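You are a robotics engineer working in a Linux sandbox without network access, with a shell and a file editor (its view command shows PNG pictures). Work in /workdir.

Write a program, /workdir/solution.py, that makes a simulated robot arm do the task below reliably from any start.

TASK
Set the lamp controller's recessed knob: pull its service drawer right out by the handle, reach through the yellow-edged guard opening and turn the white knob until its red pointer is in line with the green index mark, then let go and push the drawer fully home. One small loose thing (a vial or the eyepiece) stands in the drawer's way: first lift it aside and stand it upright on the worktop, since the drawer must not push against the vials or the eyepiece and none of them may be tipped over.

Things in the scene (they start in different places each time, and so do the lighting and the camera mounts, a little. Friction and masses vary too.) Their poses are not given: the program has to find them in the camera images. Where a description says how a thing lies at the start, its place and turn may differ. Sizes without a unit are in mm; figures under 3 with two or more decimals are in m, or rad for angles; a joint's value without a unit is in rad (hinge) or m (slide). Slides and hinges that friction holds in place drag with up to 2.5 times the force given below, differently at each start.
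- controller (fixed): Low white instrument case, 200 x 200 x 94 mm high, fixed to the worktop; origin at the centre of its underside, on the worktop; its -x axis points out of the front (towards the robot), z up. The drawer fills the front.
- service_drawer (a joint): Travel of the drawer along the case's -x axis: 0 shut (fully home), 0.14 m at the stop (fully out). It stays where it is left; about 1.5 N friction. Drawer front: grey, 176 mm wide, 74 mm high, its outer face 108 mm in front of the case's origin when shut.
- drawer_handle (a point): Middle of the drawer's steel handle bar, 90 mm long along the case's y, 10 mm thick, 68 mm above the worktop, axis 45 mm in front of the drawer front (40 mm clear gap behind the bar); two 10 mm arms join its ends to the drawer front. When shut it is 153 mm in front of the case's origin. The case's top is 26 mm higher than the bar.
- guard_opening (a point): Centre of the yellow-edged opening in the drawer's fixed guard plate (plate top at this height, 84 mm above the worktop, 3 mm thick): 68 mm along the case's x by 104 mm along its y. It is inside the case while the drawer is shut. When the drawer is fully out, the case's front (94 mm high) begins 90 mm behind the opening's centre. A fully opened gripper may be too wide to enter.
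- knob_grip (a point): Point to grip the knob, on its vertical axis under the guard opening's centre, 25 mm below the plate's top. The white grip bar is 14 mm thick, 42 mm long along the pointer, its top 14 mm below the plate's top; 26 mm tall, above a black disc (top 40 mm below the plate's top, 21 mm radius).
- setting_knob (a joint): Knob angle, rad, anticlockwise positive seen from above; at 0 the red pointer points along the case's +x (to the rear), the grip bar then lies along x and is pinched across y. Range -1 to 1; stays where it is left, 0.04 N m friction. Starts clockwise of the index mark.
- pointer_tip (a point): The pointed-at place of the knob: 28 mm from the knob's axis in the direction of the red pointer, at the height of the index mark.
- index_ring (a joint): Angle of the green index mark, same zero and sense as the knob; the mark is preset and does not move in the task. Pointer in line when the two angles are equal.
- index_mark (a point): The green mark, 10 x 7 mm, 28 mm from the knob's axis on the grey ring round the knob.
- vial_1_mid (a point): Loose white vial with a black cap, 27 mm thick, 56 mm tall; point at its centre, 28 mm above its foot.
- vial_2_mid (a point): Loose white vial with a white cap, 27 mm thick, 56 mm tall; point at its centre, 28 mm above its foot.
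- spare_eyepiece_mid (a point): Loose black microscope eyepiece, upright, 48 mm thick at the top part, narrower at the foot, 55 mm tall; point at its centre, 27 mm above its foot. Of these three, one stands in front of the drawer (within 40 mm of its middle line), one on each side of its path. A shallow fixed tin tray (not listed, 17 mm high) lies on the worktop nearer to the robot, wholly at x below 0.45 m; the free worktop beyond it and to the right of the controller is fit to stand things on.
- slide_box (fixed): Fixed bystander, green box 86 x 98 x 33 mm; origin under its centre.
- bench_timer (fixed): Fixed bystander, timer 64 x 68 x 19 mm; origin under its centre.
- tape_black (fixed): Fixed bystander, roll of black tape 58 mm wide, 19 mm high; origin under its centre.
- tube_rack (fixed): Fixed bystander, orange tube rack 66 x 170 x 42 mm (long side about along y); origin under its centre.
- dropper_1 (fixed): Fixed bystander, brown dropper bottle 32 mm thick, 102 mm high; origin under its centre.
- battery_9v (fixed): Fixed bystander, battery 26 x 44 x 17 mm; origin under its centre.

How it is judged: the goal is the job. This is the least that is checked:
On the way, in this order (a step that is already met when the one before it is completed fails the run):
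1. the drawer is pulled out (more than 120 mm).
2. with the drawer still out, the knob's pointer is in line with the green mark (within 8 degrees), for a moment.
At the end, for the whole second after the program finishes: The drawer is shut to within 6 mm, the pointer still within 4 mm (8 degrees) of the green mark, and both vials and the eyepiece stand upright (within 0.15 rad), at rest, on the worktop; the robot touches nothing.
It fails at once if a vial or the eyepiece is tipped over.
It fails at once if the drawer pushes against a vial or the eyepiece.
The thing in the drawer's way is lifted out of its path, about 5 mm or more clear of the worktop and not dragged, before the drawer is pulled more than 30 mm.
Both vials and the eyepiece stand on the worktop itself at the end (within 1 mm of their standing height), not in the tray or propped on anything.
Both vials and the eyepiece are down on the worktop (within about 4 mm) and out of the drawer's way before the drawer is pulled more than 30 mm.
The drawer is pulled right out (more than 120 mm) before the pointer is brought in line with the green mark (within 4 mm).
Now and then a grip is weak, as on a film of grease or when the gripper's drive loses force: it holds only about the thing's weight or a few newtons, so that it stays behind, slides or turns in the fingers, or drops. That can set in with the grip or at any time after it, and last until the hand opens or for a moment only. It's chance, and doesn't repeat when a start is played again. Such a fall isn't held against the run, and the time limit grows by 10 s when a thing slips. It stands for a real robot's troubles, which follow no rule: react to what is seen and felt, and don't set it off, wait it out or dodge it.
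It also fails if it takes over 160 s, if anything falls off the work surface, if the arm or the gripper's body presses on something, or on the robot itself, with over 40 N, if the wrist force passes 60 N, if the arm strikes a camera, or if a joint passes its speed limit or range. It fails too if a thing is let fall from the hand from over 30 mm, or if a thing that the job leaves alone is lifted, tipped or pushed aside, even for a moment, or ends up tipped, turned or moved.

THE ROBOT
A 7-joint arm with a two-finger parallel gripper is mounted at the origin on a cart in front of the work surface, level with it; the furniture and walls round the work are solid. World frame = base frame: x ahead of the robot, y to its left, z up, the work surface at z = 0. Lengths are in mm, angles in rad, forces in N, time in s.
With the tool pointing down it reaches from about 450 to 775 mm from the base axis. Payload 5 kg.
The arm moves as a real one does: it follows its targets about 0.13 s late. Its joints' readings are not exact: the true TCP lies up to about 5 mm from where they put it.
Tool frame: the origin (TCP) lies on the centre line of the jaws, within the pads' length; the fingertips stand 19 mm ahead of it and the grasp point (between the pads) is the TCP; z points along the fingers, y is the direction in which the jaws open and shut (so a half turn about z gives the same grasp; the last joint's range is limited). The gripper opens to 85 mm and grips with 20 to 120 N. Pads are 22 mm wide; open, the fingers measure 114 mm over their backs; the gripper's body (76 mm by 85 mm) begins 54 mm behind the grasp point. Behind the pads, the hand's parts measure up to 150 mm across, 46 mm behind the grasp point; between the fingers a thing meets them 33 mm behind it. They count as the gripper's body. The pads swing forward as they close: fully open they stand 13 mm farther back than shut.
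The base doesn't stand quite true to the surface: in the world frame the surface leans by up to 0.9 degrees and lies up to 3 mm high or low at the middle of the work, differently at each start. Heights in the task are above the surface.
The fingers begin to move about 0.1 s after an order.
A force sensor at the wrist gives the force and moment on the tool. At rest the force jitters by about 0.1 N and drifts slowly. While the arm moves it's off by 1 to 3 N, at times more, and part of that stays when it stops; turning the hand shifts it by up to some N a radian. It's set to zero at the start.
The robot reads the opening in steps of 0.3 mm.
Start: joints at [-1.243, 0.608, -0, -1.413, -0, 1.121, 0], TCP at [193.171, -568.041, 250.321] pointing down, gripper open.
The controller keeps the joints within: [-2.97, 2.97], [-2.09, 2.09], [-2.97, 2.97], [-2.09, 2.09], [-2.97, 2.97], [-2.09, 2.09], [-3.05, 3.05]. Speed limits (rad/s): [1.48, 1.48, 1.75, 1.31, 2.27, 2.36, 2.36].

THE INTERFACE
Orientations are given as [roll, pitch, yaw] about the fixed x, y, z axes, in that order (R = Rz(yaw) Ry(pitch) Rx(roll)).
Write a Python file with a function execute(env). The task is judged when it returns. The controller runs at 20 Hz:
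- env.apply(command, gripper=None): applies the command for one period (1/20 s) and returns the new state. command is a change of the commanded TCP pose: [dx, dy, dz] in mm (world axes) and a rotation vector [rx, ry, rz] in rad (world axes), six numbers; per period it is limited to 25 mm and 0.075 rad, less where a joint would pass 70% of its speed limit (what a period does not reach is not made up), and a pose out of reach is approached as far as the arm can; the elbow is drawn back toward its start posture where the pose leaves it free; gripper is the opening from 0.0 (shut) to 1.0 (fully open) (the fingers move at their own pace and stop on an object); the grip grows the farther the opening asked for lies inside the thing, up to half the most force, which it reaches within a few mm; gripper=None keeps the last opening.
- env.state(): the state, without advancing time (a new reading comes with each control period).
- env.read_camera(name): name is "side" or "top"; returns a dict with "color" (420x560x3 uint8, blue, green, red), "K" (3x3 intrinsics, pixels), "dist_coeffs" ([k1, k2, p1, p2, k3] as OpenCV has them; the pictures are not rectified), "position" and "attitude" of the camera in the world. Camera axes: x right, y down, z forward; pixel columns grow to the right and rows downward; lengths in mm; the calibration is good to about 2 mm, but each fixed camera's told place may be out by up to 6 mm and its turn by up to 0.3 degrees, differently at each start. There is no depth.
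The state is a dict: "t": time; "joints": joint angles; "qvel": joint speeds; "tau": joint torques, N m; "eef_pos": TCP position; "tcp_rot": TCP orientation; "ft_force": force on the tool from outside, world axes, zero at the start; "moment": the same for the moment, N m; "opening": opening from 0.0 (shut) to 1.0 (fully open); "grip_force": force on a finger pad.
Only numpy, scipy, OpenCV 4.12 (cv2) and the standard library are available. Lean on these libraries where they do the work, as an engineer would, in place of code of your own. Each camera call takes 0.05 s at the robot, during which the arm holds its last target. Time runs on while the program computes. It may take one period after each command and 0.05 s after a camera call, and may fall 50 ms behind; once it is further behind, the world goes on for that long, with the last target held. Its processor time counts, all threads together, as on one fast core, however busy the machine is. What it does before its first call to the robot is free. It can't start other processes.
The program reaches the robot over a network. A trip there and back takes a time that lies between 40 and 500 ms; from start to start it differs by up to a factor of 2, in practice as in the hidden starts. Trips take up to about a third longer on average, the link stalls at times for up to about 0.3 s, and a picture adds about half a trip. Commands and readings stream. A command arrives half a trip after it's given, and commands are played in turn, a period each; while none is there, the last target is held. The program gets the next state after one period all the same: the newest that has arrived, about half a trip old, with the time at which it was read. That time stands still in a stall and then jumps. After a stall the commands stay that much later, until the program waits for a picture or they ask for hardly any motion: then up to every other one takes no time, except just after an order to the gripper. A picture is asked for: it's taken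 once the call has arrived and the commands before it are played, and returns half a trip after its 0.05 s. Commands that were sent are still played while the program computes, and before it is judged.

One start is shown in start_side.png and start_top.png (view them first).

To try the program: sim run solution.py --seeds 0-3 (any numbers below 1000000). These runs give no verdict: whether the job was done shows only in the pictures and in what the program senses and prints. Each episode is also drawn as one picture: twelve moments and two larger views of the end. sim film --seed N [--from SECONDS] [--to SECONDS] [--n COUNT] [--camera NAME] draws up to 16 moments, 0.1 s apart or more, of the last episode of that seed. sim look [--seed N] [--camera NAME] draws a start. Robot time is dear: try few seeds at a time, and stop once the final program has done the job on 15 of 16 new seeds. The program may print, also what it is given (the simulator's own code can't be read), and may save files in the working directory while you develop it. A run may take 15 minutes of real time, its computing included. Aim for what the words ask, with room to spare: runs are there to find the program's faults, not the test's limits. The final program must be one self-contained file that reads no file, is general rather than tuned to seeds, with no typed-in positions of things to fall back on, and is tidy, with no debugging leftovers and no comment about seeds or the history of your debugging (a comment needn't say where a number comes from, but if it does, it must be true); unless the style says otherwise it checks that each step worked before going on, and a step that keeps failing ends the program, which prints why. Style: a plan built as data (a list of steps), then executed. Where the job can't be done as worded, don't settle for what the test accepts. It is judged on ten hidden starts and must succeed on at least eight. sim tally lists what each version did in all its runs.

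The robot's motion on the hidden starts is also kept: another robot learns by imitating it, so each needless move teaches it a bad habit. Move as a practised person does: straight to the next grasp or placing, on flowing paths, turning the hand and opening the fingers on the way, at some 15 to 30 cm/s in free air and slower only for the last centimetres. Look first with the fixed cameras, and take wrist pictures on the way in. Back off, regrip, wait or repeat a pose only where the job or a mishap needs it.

View /workdir/start_side.png

View /workdir/start_top.png

```bash
cd /workdir; ls -la; sim --help; sim run --help; sim look --help; sim film --help; nproc; python3 -c "import cv2,scipy,numpy;print(cv2.__version__,scipy.__version__,numpy.__version__)"
```

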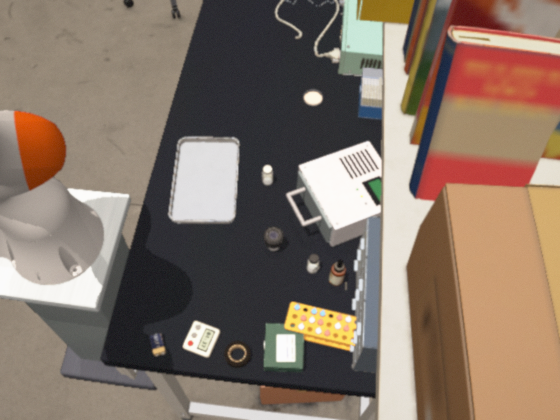

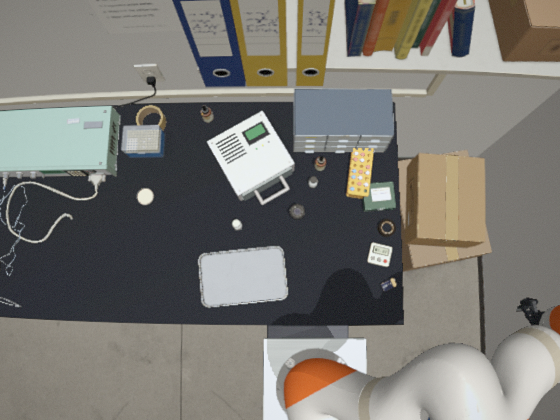

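```text
total 704
drwxr-xr-x  3 agent agent   4096 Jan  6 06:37 .
drwxr-xr-x 23 root  root    4096 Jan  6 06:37 ..
drwxr-xr-x  2 agent agent   4096 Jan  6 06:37 pics
-rw-r--r--  1 agent agent 343576 Jan  1  1970 start_side.png
-rw-r--r--  1 agent agent 360463 Jan  1  1970 start_top.png
usage: sim [-h] {run,look,film,tally} ...

positional arguments:
  {run,look,film,tally}

options:
  -h, --help            show this help message and exit
usage: sim run [-h] [--seeds SEEDS] [--film] program

positional arguments:
  program

options:
  -h, --help     show this help message and exit
  --seeds SEEDS
  --film
usage: sim look [-h] [--seed SEED] [--camera CAMERA]

options:
  -h, --help       show this help message and exit
  --seed SEED
  --camera CAMERA
usage: sim film [-h] [--seed SEED] [--from START] [--to STOP] [--n N]
                [--camera CAMERA]

options:
  -h, --help       show this help message and exit
  --seed SEED
  --from START
  --to STOP
  --n N
  --camera CAMERA
4
4.12.0 1.16.1 2.3.5
```

```bash
cd /workdir; ls pics; for s in 0 1 2; do sim look --seed $s; done; ls pics; sim tally
```

```text
picture: /workdir/pics/look_1.png
picture: /workdir/pics/look_2.png
picture: /workdir/pics/look_3.png
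look_1.png
look_2.png
look_3.png
no runs yet
```

```bash
cd /workdir; python3 -c "
import cv2
print(cv2.imread('pics/look_1.png').shape)"
cat > grab.py <<'E'
import pickle, numpy as np, time, glob
def execute(env):
    d={'s':env.state()}
    for n in ('top','side'):
        d[n]=env.read_camera(n)
    d['top2']=env.read_camera('top')
    d['s2']=env.state()
    k=len(glob.glob('data/g_*.pkl'))
    pickle.dump(d,open('data/g_%d.pkl'%k,'wb'))
    print(k,d['s'],d['s2']['t'])
    for n in ('top','side'):
        print({a:b for a,b in d[n].items() if a!='color'})
E
mkdir -p data; sim run grab.py --seeds 0-0
```

View /workdir/pics/look_1.png

```text
(420, 560, 3)
seed 0: ran (3.52 s)
  peaks (forces smoothed over 0.04 s; joint_speed as a share of its limit): {'wrist_N': 0.02, 'joint_speed': 0.0}
  printed:
    0 {'t': 0.0, 'joints': array([-1.24300523e+00,  6.07797236e-01,  1.01253395e-05, -1.41319764e+00,
            1.04400255e-08,  1.12058694e+00,  1.00372253e-05]), 'qvel': array([-0.00382325, -0.00166166, -0.00320279, -0.00027053,  0.00183354,
            0.0057316 ,  0.00052276]), 'tau': array([-1.29625995e-01, -5.79935302e+01, -5.93938409e-01,  2.39401085e+01,
           -6.50829980e-01, -8.44563926e-03,  6.12388233e-03]), 'eef_pos': array([ 193.17451144, -568.04483347,  250.32360204]), 'tcp_rot': array([-3.14158686e+00, -1.08347459e-05, -1.24300696e+00]), 'ft_force': array([0., 0., 0.]), 'moment': array([-0.00263328, -0.0017033 , -0.00396087]), 'grip_force': 0.0, 'opening': 1.001592505854801} 2.0
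    {'K': array([[506.49742198,   0.        , 282.15408674],
           [  0.        , 506.49742198, 210.11869343],
           [  0.        ,   0.        ,   1.        ]]), 'dist_coeffs': array([-0.19315831,  0.        ,  0.        ,  0.        ,  0.        ]), 'position': array([ 291.64418653,   95.88687766, 1585.82974335]), 'attitude': array([-2.97668872,  0.00629641, -1.56818842])}
    {'K': array([[556.95498212,   0.        , 277.33753689],
           [  0.        , 556.95498212, 207.93766336],
           [  0.        ,   0.        ,   1.        ]]), 'dist_coeffs': array([-0.13007566,  0.        ,  0.        ,  0.        ,  0.        ]), 'position': array([ 598.20387874, -610.41009519, 1188.39022435]), 'attitude': array([-2.581468  ,  0.01332227,  0.09077114])}
1 run
```

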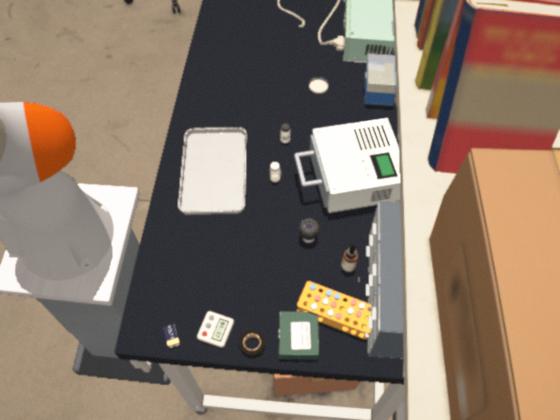

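```bash
cd /workdir; sed -i '/for n in (.top.,.side.):$/{x;s/^/x/;/xx/{x;N;d};x}' grab.py; sed -i "s/print(k,d\['s'\],d\['s2'\]\['t'\])/print(k,d['s2']['t'],d['top']['position'],d['side']['position'])/" grab.py; cat grab.py; sim run grab.py --seeds 1-11 | grep -v peaks; ls data pics
```

```text
import pickle, numpy as np, time, glob
def execute(env):
    d={'s':env.state()}
    for n in ('top','side'):
        d[n]=env.read_camera(n)
    d['top2']=env.read_camera('top')
    d['s2']=env.state()
    k=len(glob.glob('data/g_*.pkl'))
    pickle.dump(d,open('data/g_%d.pkl'%k,'wb'))
    print(k,d['s2']['t'],d['top']['position'],d['side']['position'])
seed 1: ran (3.82 s)
  printed:
    2 2.225 [ 310.63139525   99.73345527 1581.24334593] [ 630.56877709 -594.47328874 1214.04196475]
seed 2: ran (2.94 s)
  printed:
    1 1.475 [ 273.0388778    74.18899055 1606.02210093] [ 617.37182343 -613.07617762 1202.19788   ]
seed 3: ran (3.78 s)
  printed:
    3 2.225 [ 268.71358086   83.57761504 1596.17707554] [ 579.57822388 -608.18167455 1202.00775612]
seed 4: ran (3.18 s)
  printed:
    4 1.6667 [ 307.09420689  100.81561465 1580.11301378] [ 615.22972795 -590.97900096 1219.41351619]
seed 5: ran (3.78 s)
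  printed:
    5 2.2 [ 268.06617442   76.1426199  1604.27066932] [ 626.76361469 -621.07701536 1190.64252977]
seed 6: ran (3.81 s)
  printed:
    6 2.2167 [ 292.59482078   73.90691598 1611.03764733] [ 613.74477457 -608.69616118 1215.54752638]
seed 7: ran (3.18 s)
  printed:
    7 1.6833 [ 281.25760107   88.17587704 1574.99799043] [ 591.38214811 -633.88348168 1178.91778032]
seed 8: ran (3.69 s)
  printed:
    8 2.125 [ 274.82851901  105.27357195 1598.07934784] [ 632.70470573 -590.85455218 1208.62731533]
seed 9: ran (3.15 s)
  printed:
    9 1.6667 [ 281.38759875  100.62594855 1604.19688117] [ 628.76414096 -613.77328236 1200.58555051]
seed 10: ran (2.95 s)
  printed:
    10 1.4917 [ 296.65519967   83.93997595 1612.87888822] [ 624.63143314 -586.98339488 1188.20172115]
seed 11: ran (3.81 s)
  printed:
    11 2.2417 [ 259.3472277   103.09345525 1572.14584362] [ 596.17789613 -597.26590847 1197.69095215]
11 run
data:
g_0.pkl
g_1.pkl
g_10.pkl
g_11.pkl
g_2.pkl
g_3.pkl
g_4.pkl
g_5.pkl
g_6.pkl
g_7.pkl
g_8.pkl
g_9.pkl

pics:
look_1.png
look_2.png
look_3.png
```

```bash
cd /workdir; mv data/g_1.pkl t; mv data/g_2.pkl data/g_1.pkl; mv t data/g_2.pkl
cat > common.py <<'E'
import pickle, numpy as np, cv2
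from scipy.spatial.transform import Rotation as Rot
def load(k): return pickle.load(open('data/g_%d.pkl'%k,'rb'))
def proj(c,P):
    R=Rot.from_euler('xyz',c['attitude']).as_matrix()
    q=(np.asarray(P,float)-c['position'])@R
    x=q[...,:2]/q[...,2:]
    x=x*(1+c['dist_coeffs'][0]*(x**2).sum(-1,keepdims=True))
    return x*np.diag(c['K'])[:2]+c['K'][:2,2]
def ortho(c,z,x0=300,x1=950,y0=-400,y1=400,s=1.0):
    xs=np.arange(x1,x0,-s); ys=np.arange(y1,y0,-s)
    X,Y=np.meshgrid(xs,ys,indexing='ij')
    uv=proj(c,np.stack([X,Y,X*0+z],-1)).astype(np.float32)
    return cv2.remap(c['color'],uv[...,0],uv[...,1],cv2.INTER_CUBIC)
def crop(c,P,w,h,f):
    u,v=proj(c,P).astype(int)
    im=cv2.getRectSubPix(c['color'],(w,h),(u+.5*(1-w%2),v+.5*(1-h%2)))
    return cv2.resize(im,None,fx=f,fy=f,interpolation=cv2.INTER_CUBIC)
E
python3 -c "
from common import *
for n in ('top','side'):
    ims=[crop(load(k)[n],[640,0,30],200,160,2.5) for k in range(12)]
    cv2.imwrite('m_%s.png'%n,np.vstack([np.hstack(ims[i:i+4]) for i in (0,4,8)]))
d=load(0)
cv2.imwrite('z.png',np.hstack([crop(d[n],[640,0,30],160,160,6) for n in ('top','side')]))
print(np.std(d['top']['color'].astype(float)-d['top2']['color']))
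"
```

View /workdir/m_top.png

View /workdir/m_side.png

View /workdir/z.png

```text
2.741985304777655
```

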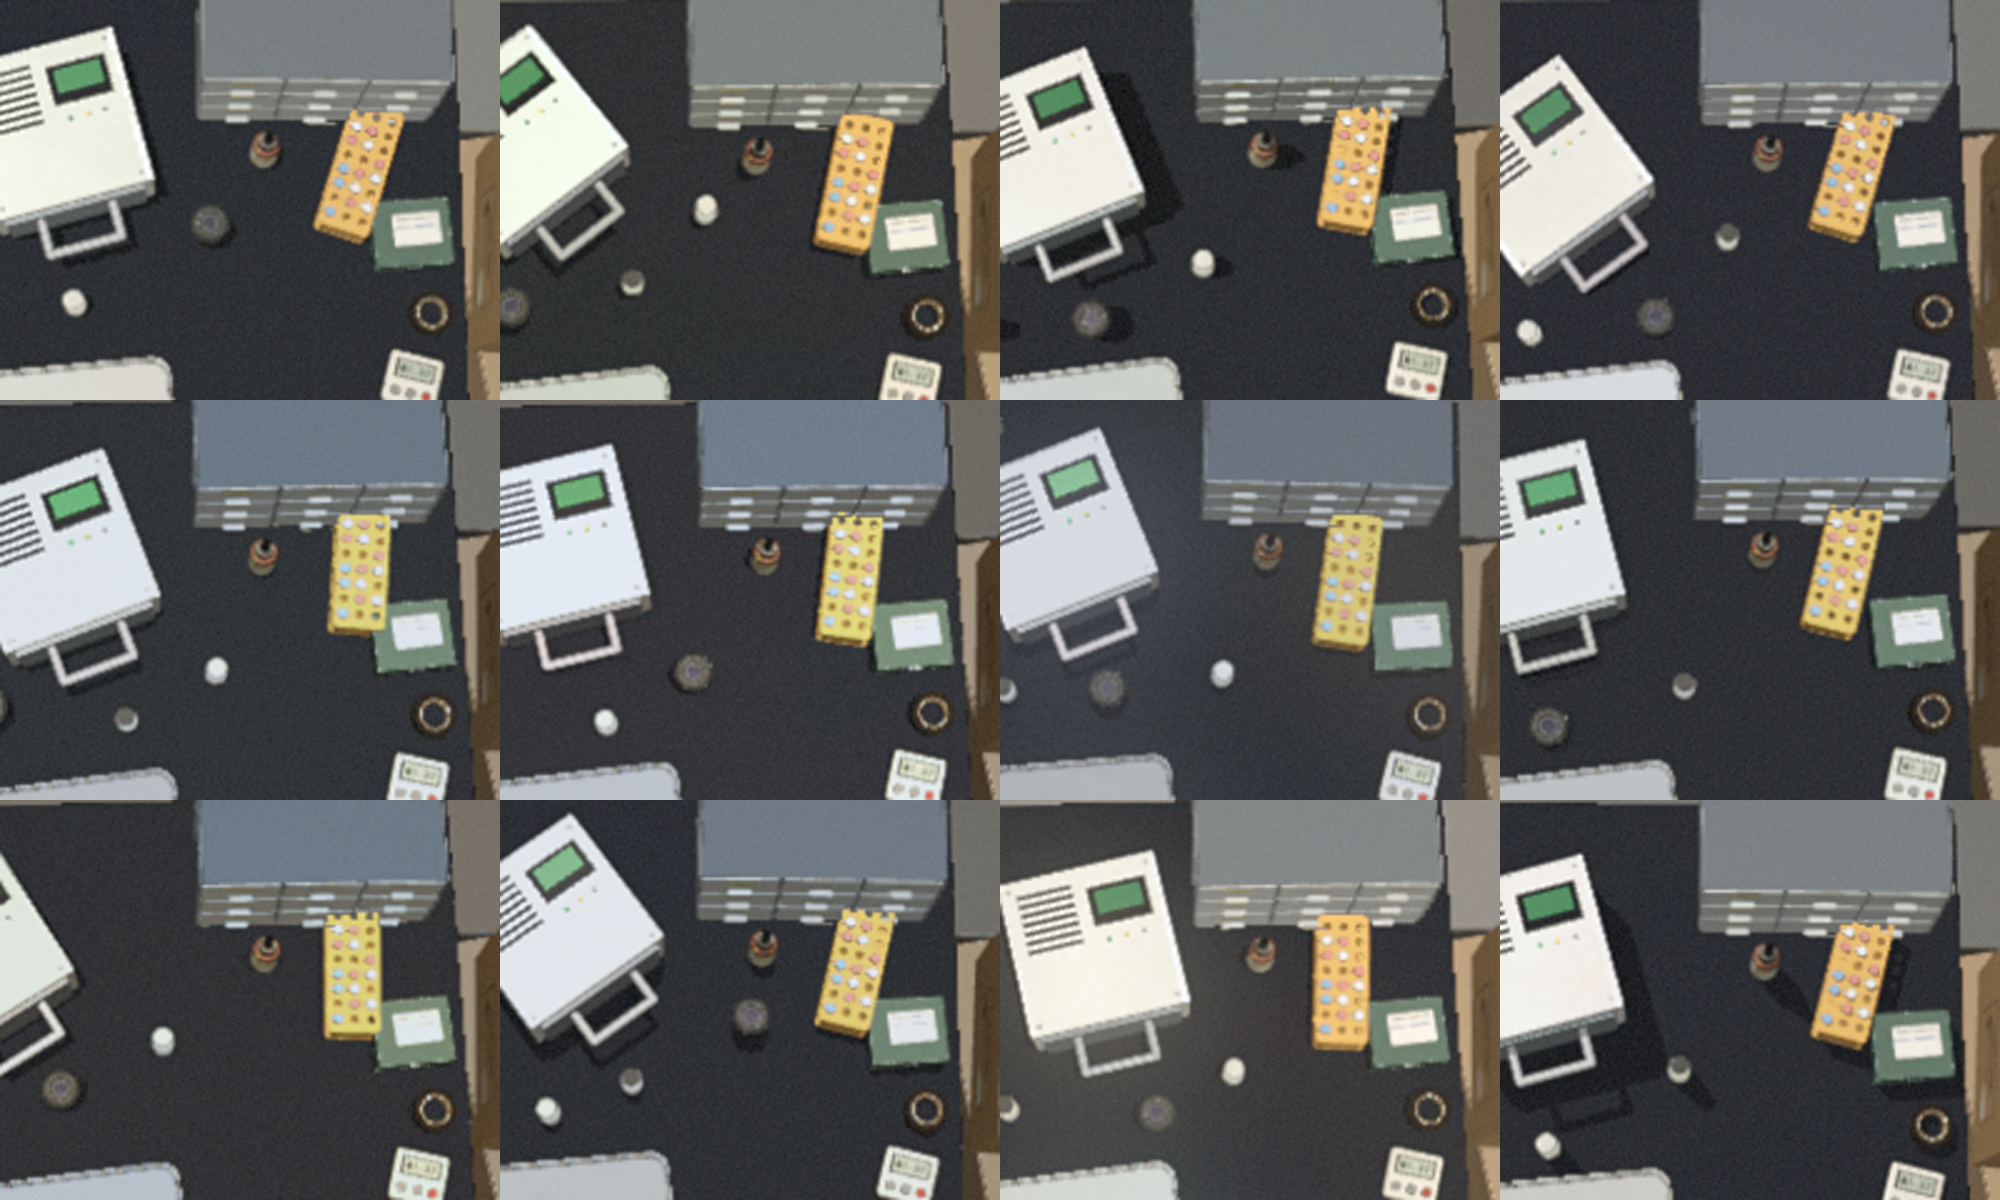

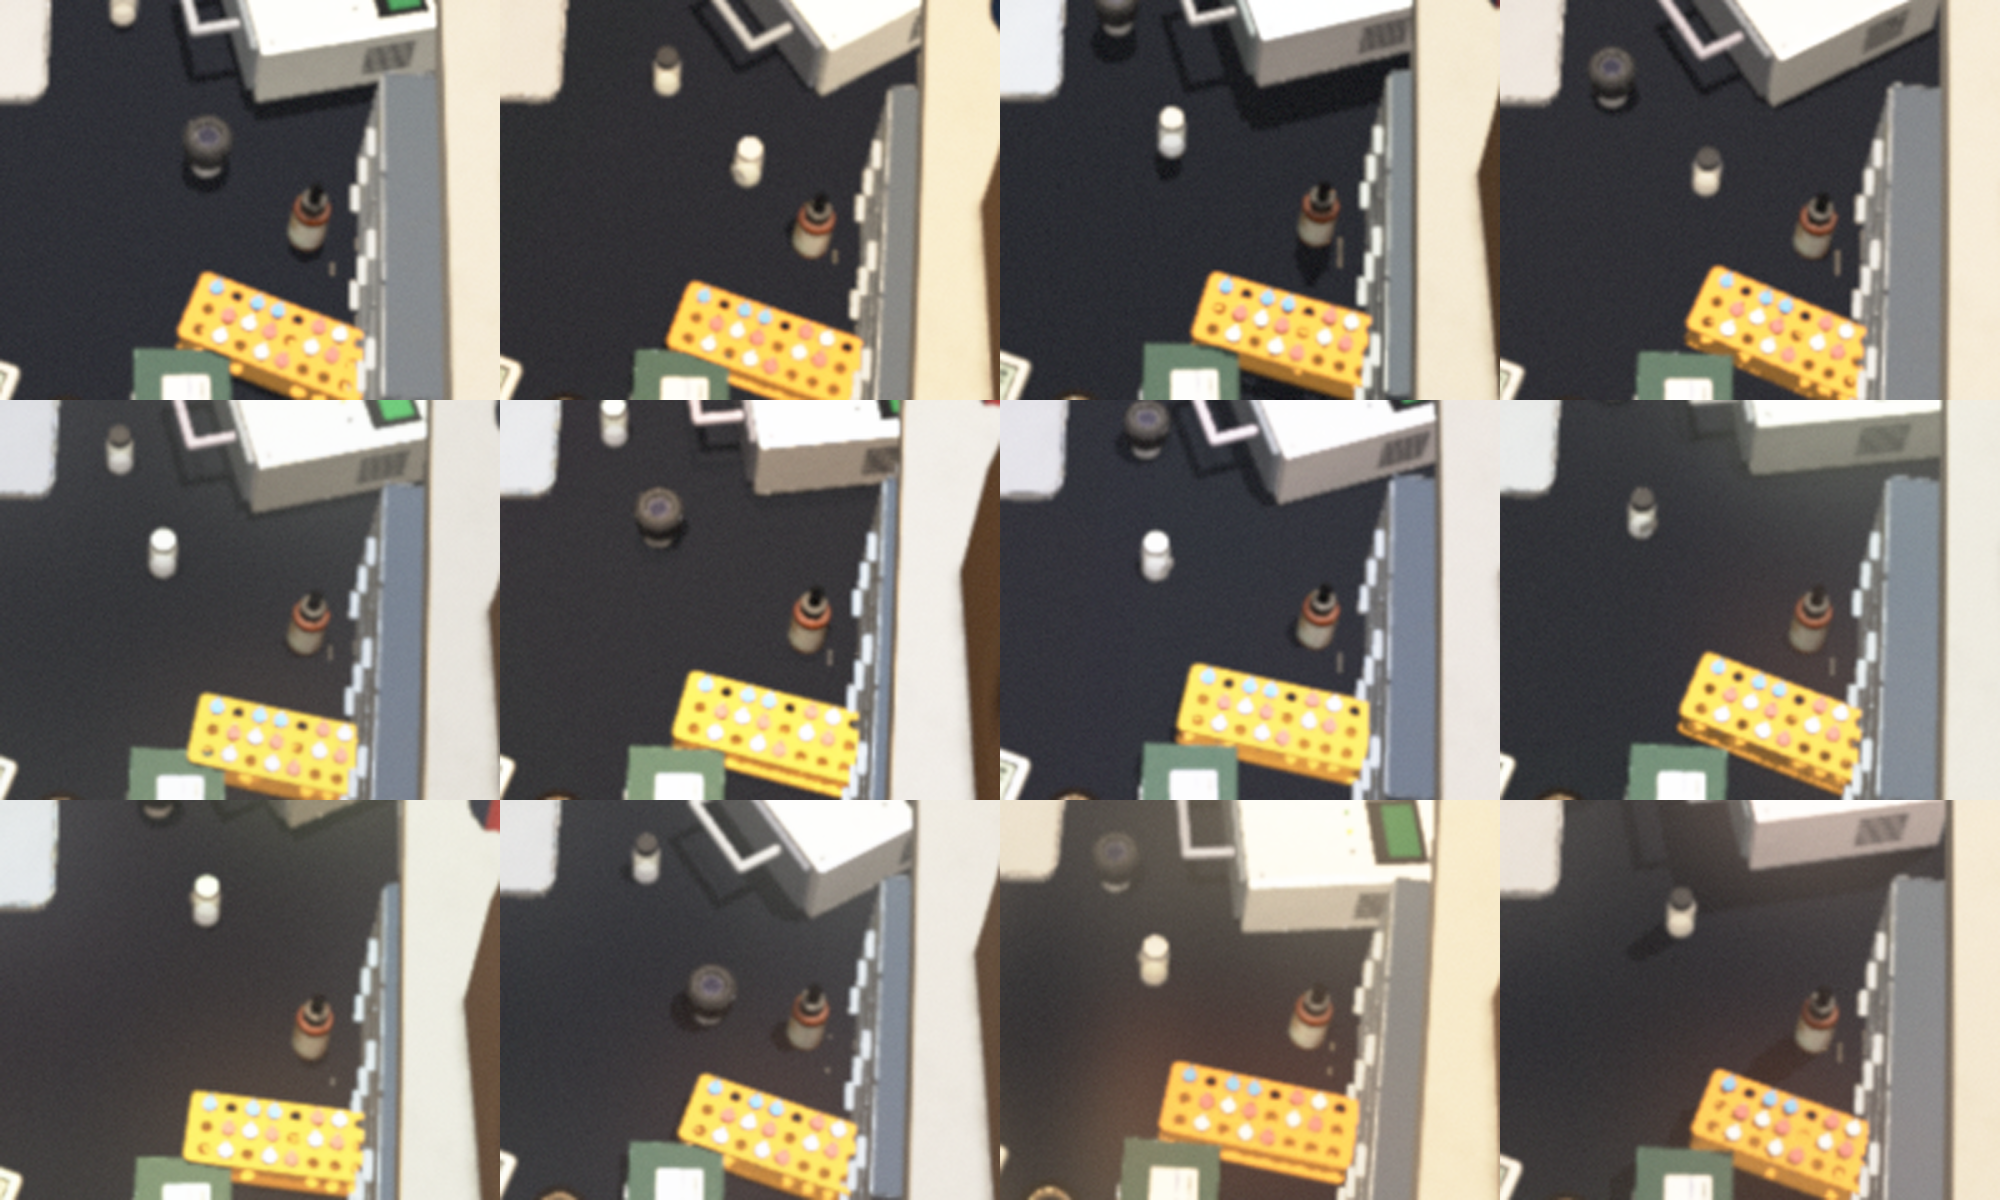

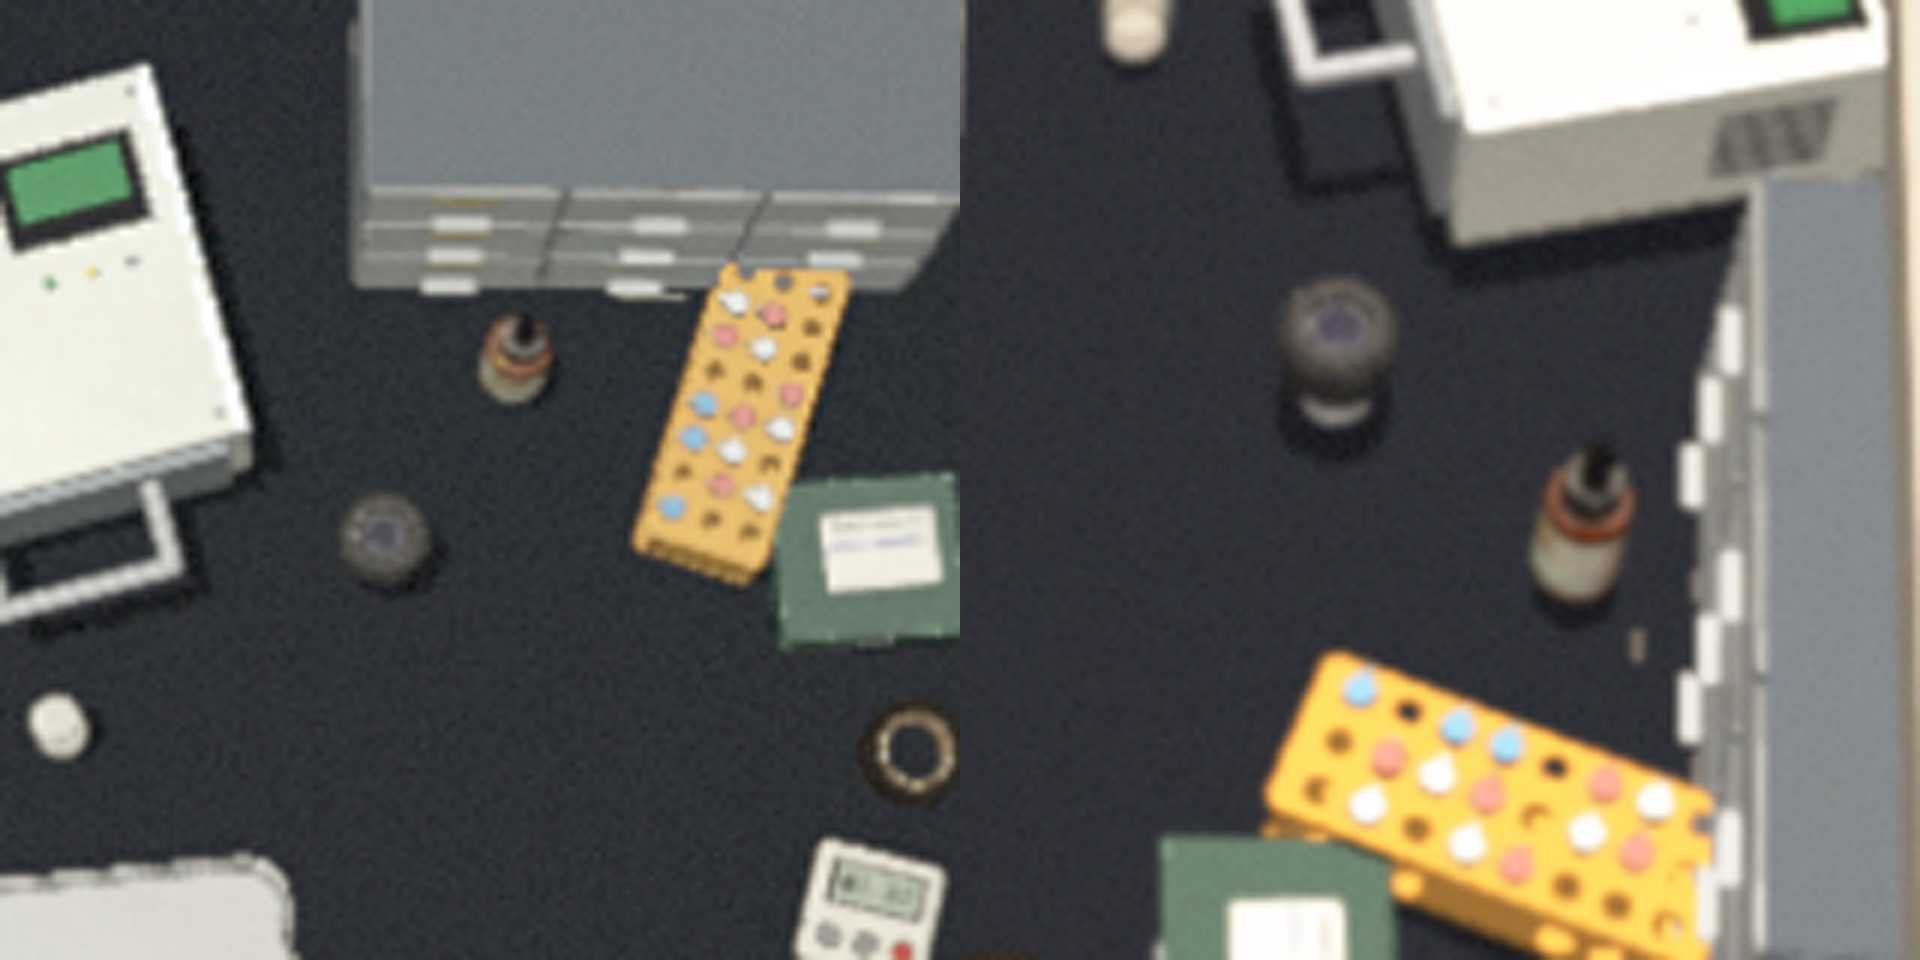

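```bash
cd /workdir; python3 -c "
from common import *
for n in ('top','side'):
    ims=[]
    for k in range(12):
        im=ortho(load(k)[n],40,330,930,-250,500,1.5).copy()
        for x in range(400,901,100): cv2.putText(im,str(x),(0,int((930-x)/1.5)),0,.35,(0,255,255)); cv2.line(im,(0,int((930-x)/1.5)),(500,int((930-x)/1.5)),(0,90,90))
        for y in range(-200,501,100): cv2.putText(im,str(y),(int((500-y)/1.5),395),0,.35,(0,255,255));cv2.line(im,(int((500-y)/1.5),0),(int((500-y)/1.5),400),(0,90,90))
        ims.append(im)
    cv2.imwrite('m_%s.png'%n,np.vstack([np.hstack(ims[i:i+4]) for i in (0,4,8)]))
"
```

View /workdir/m_top.png

View /workdir/m_side.png

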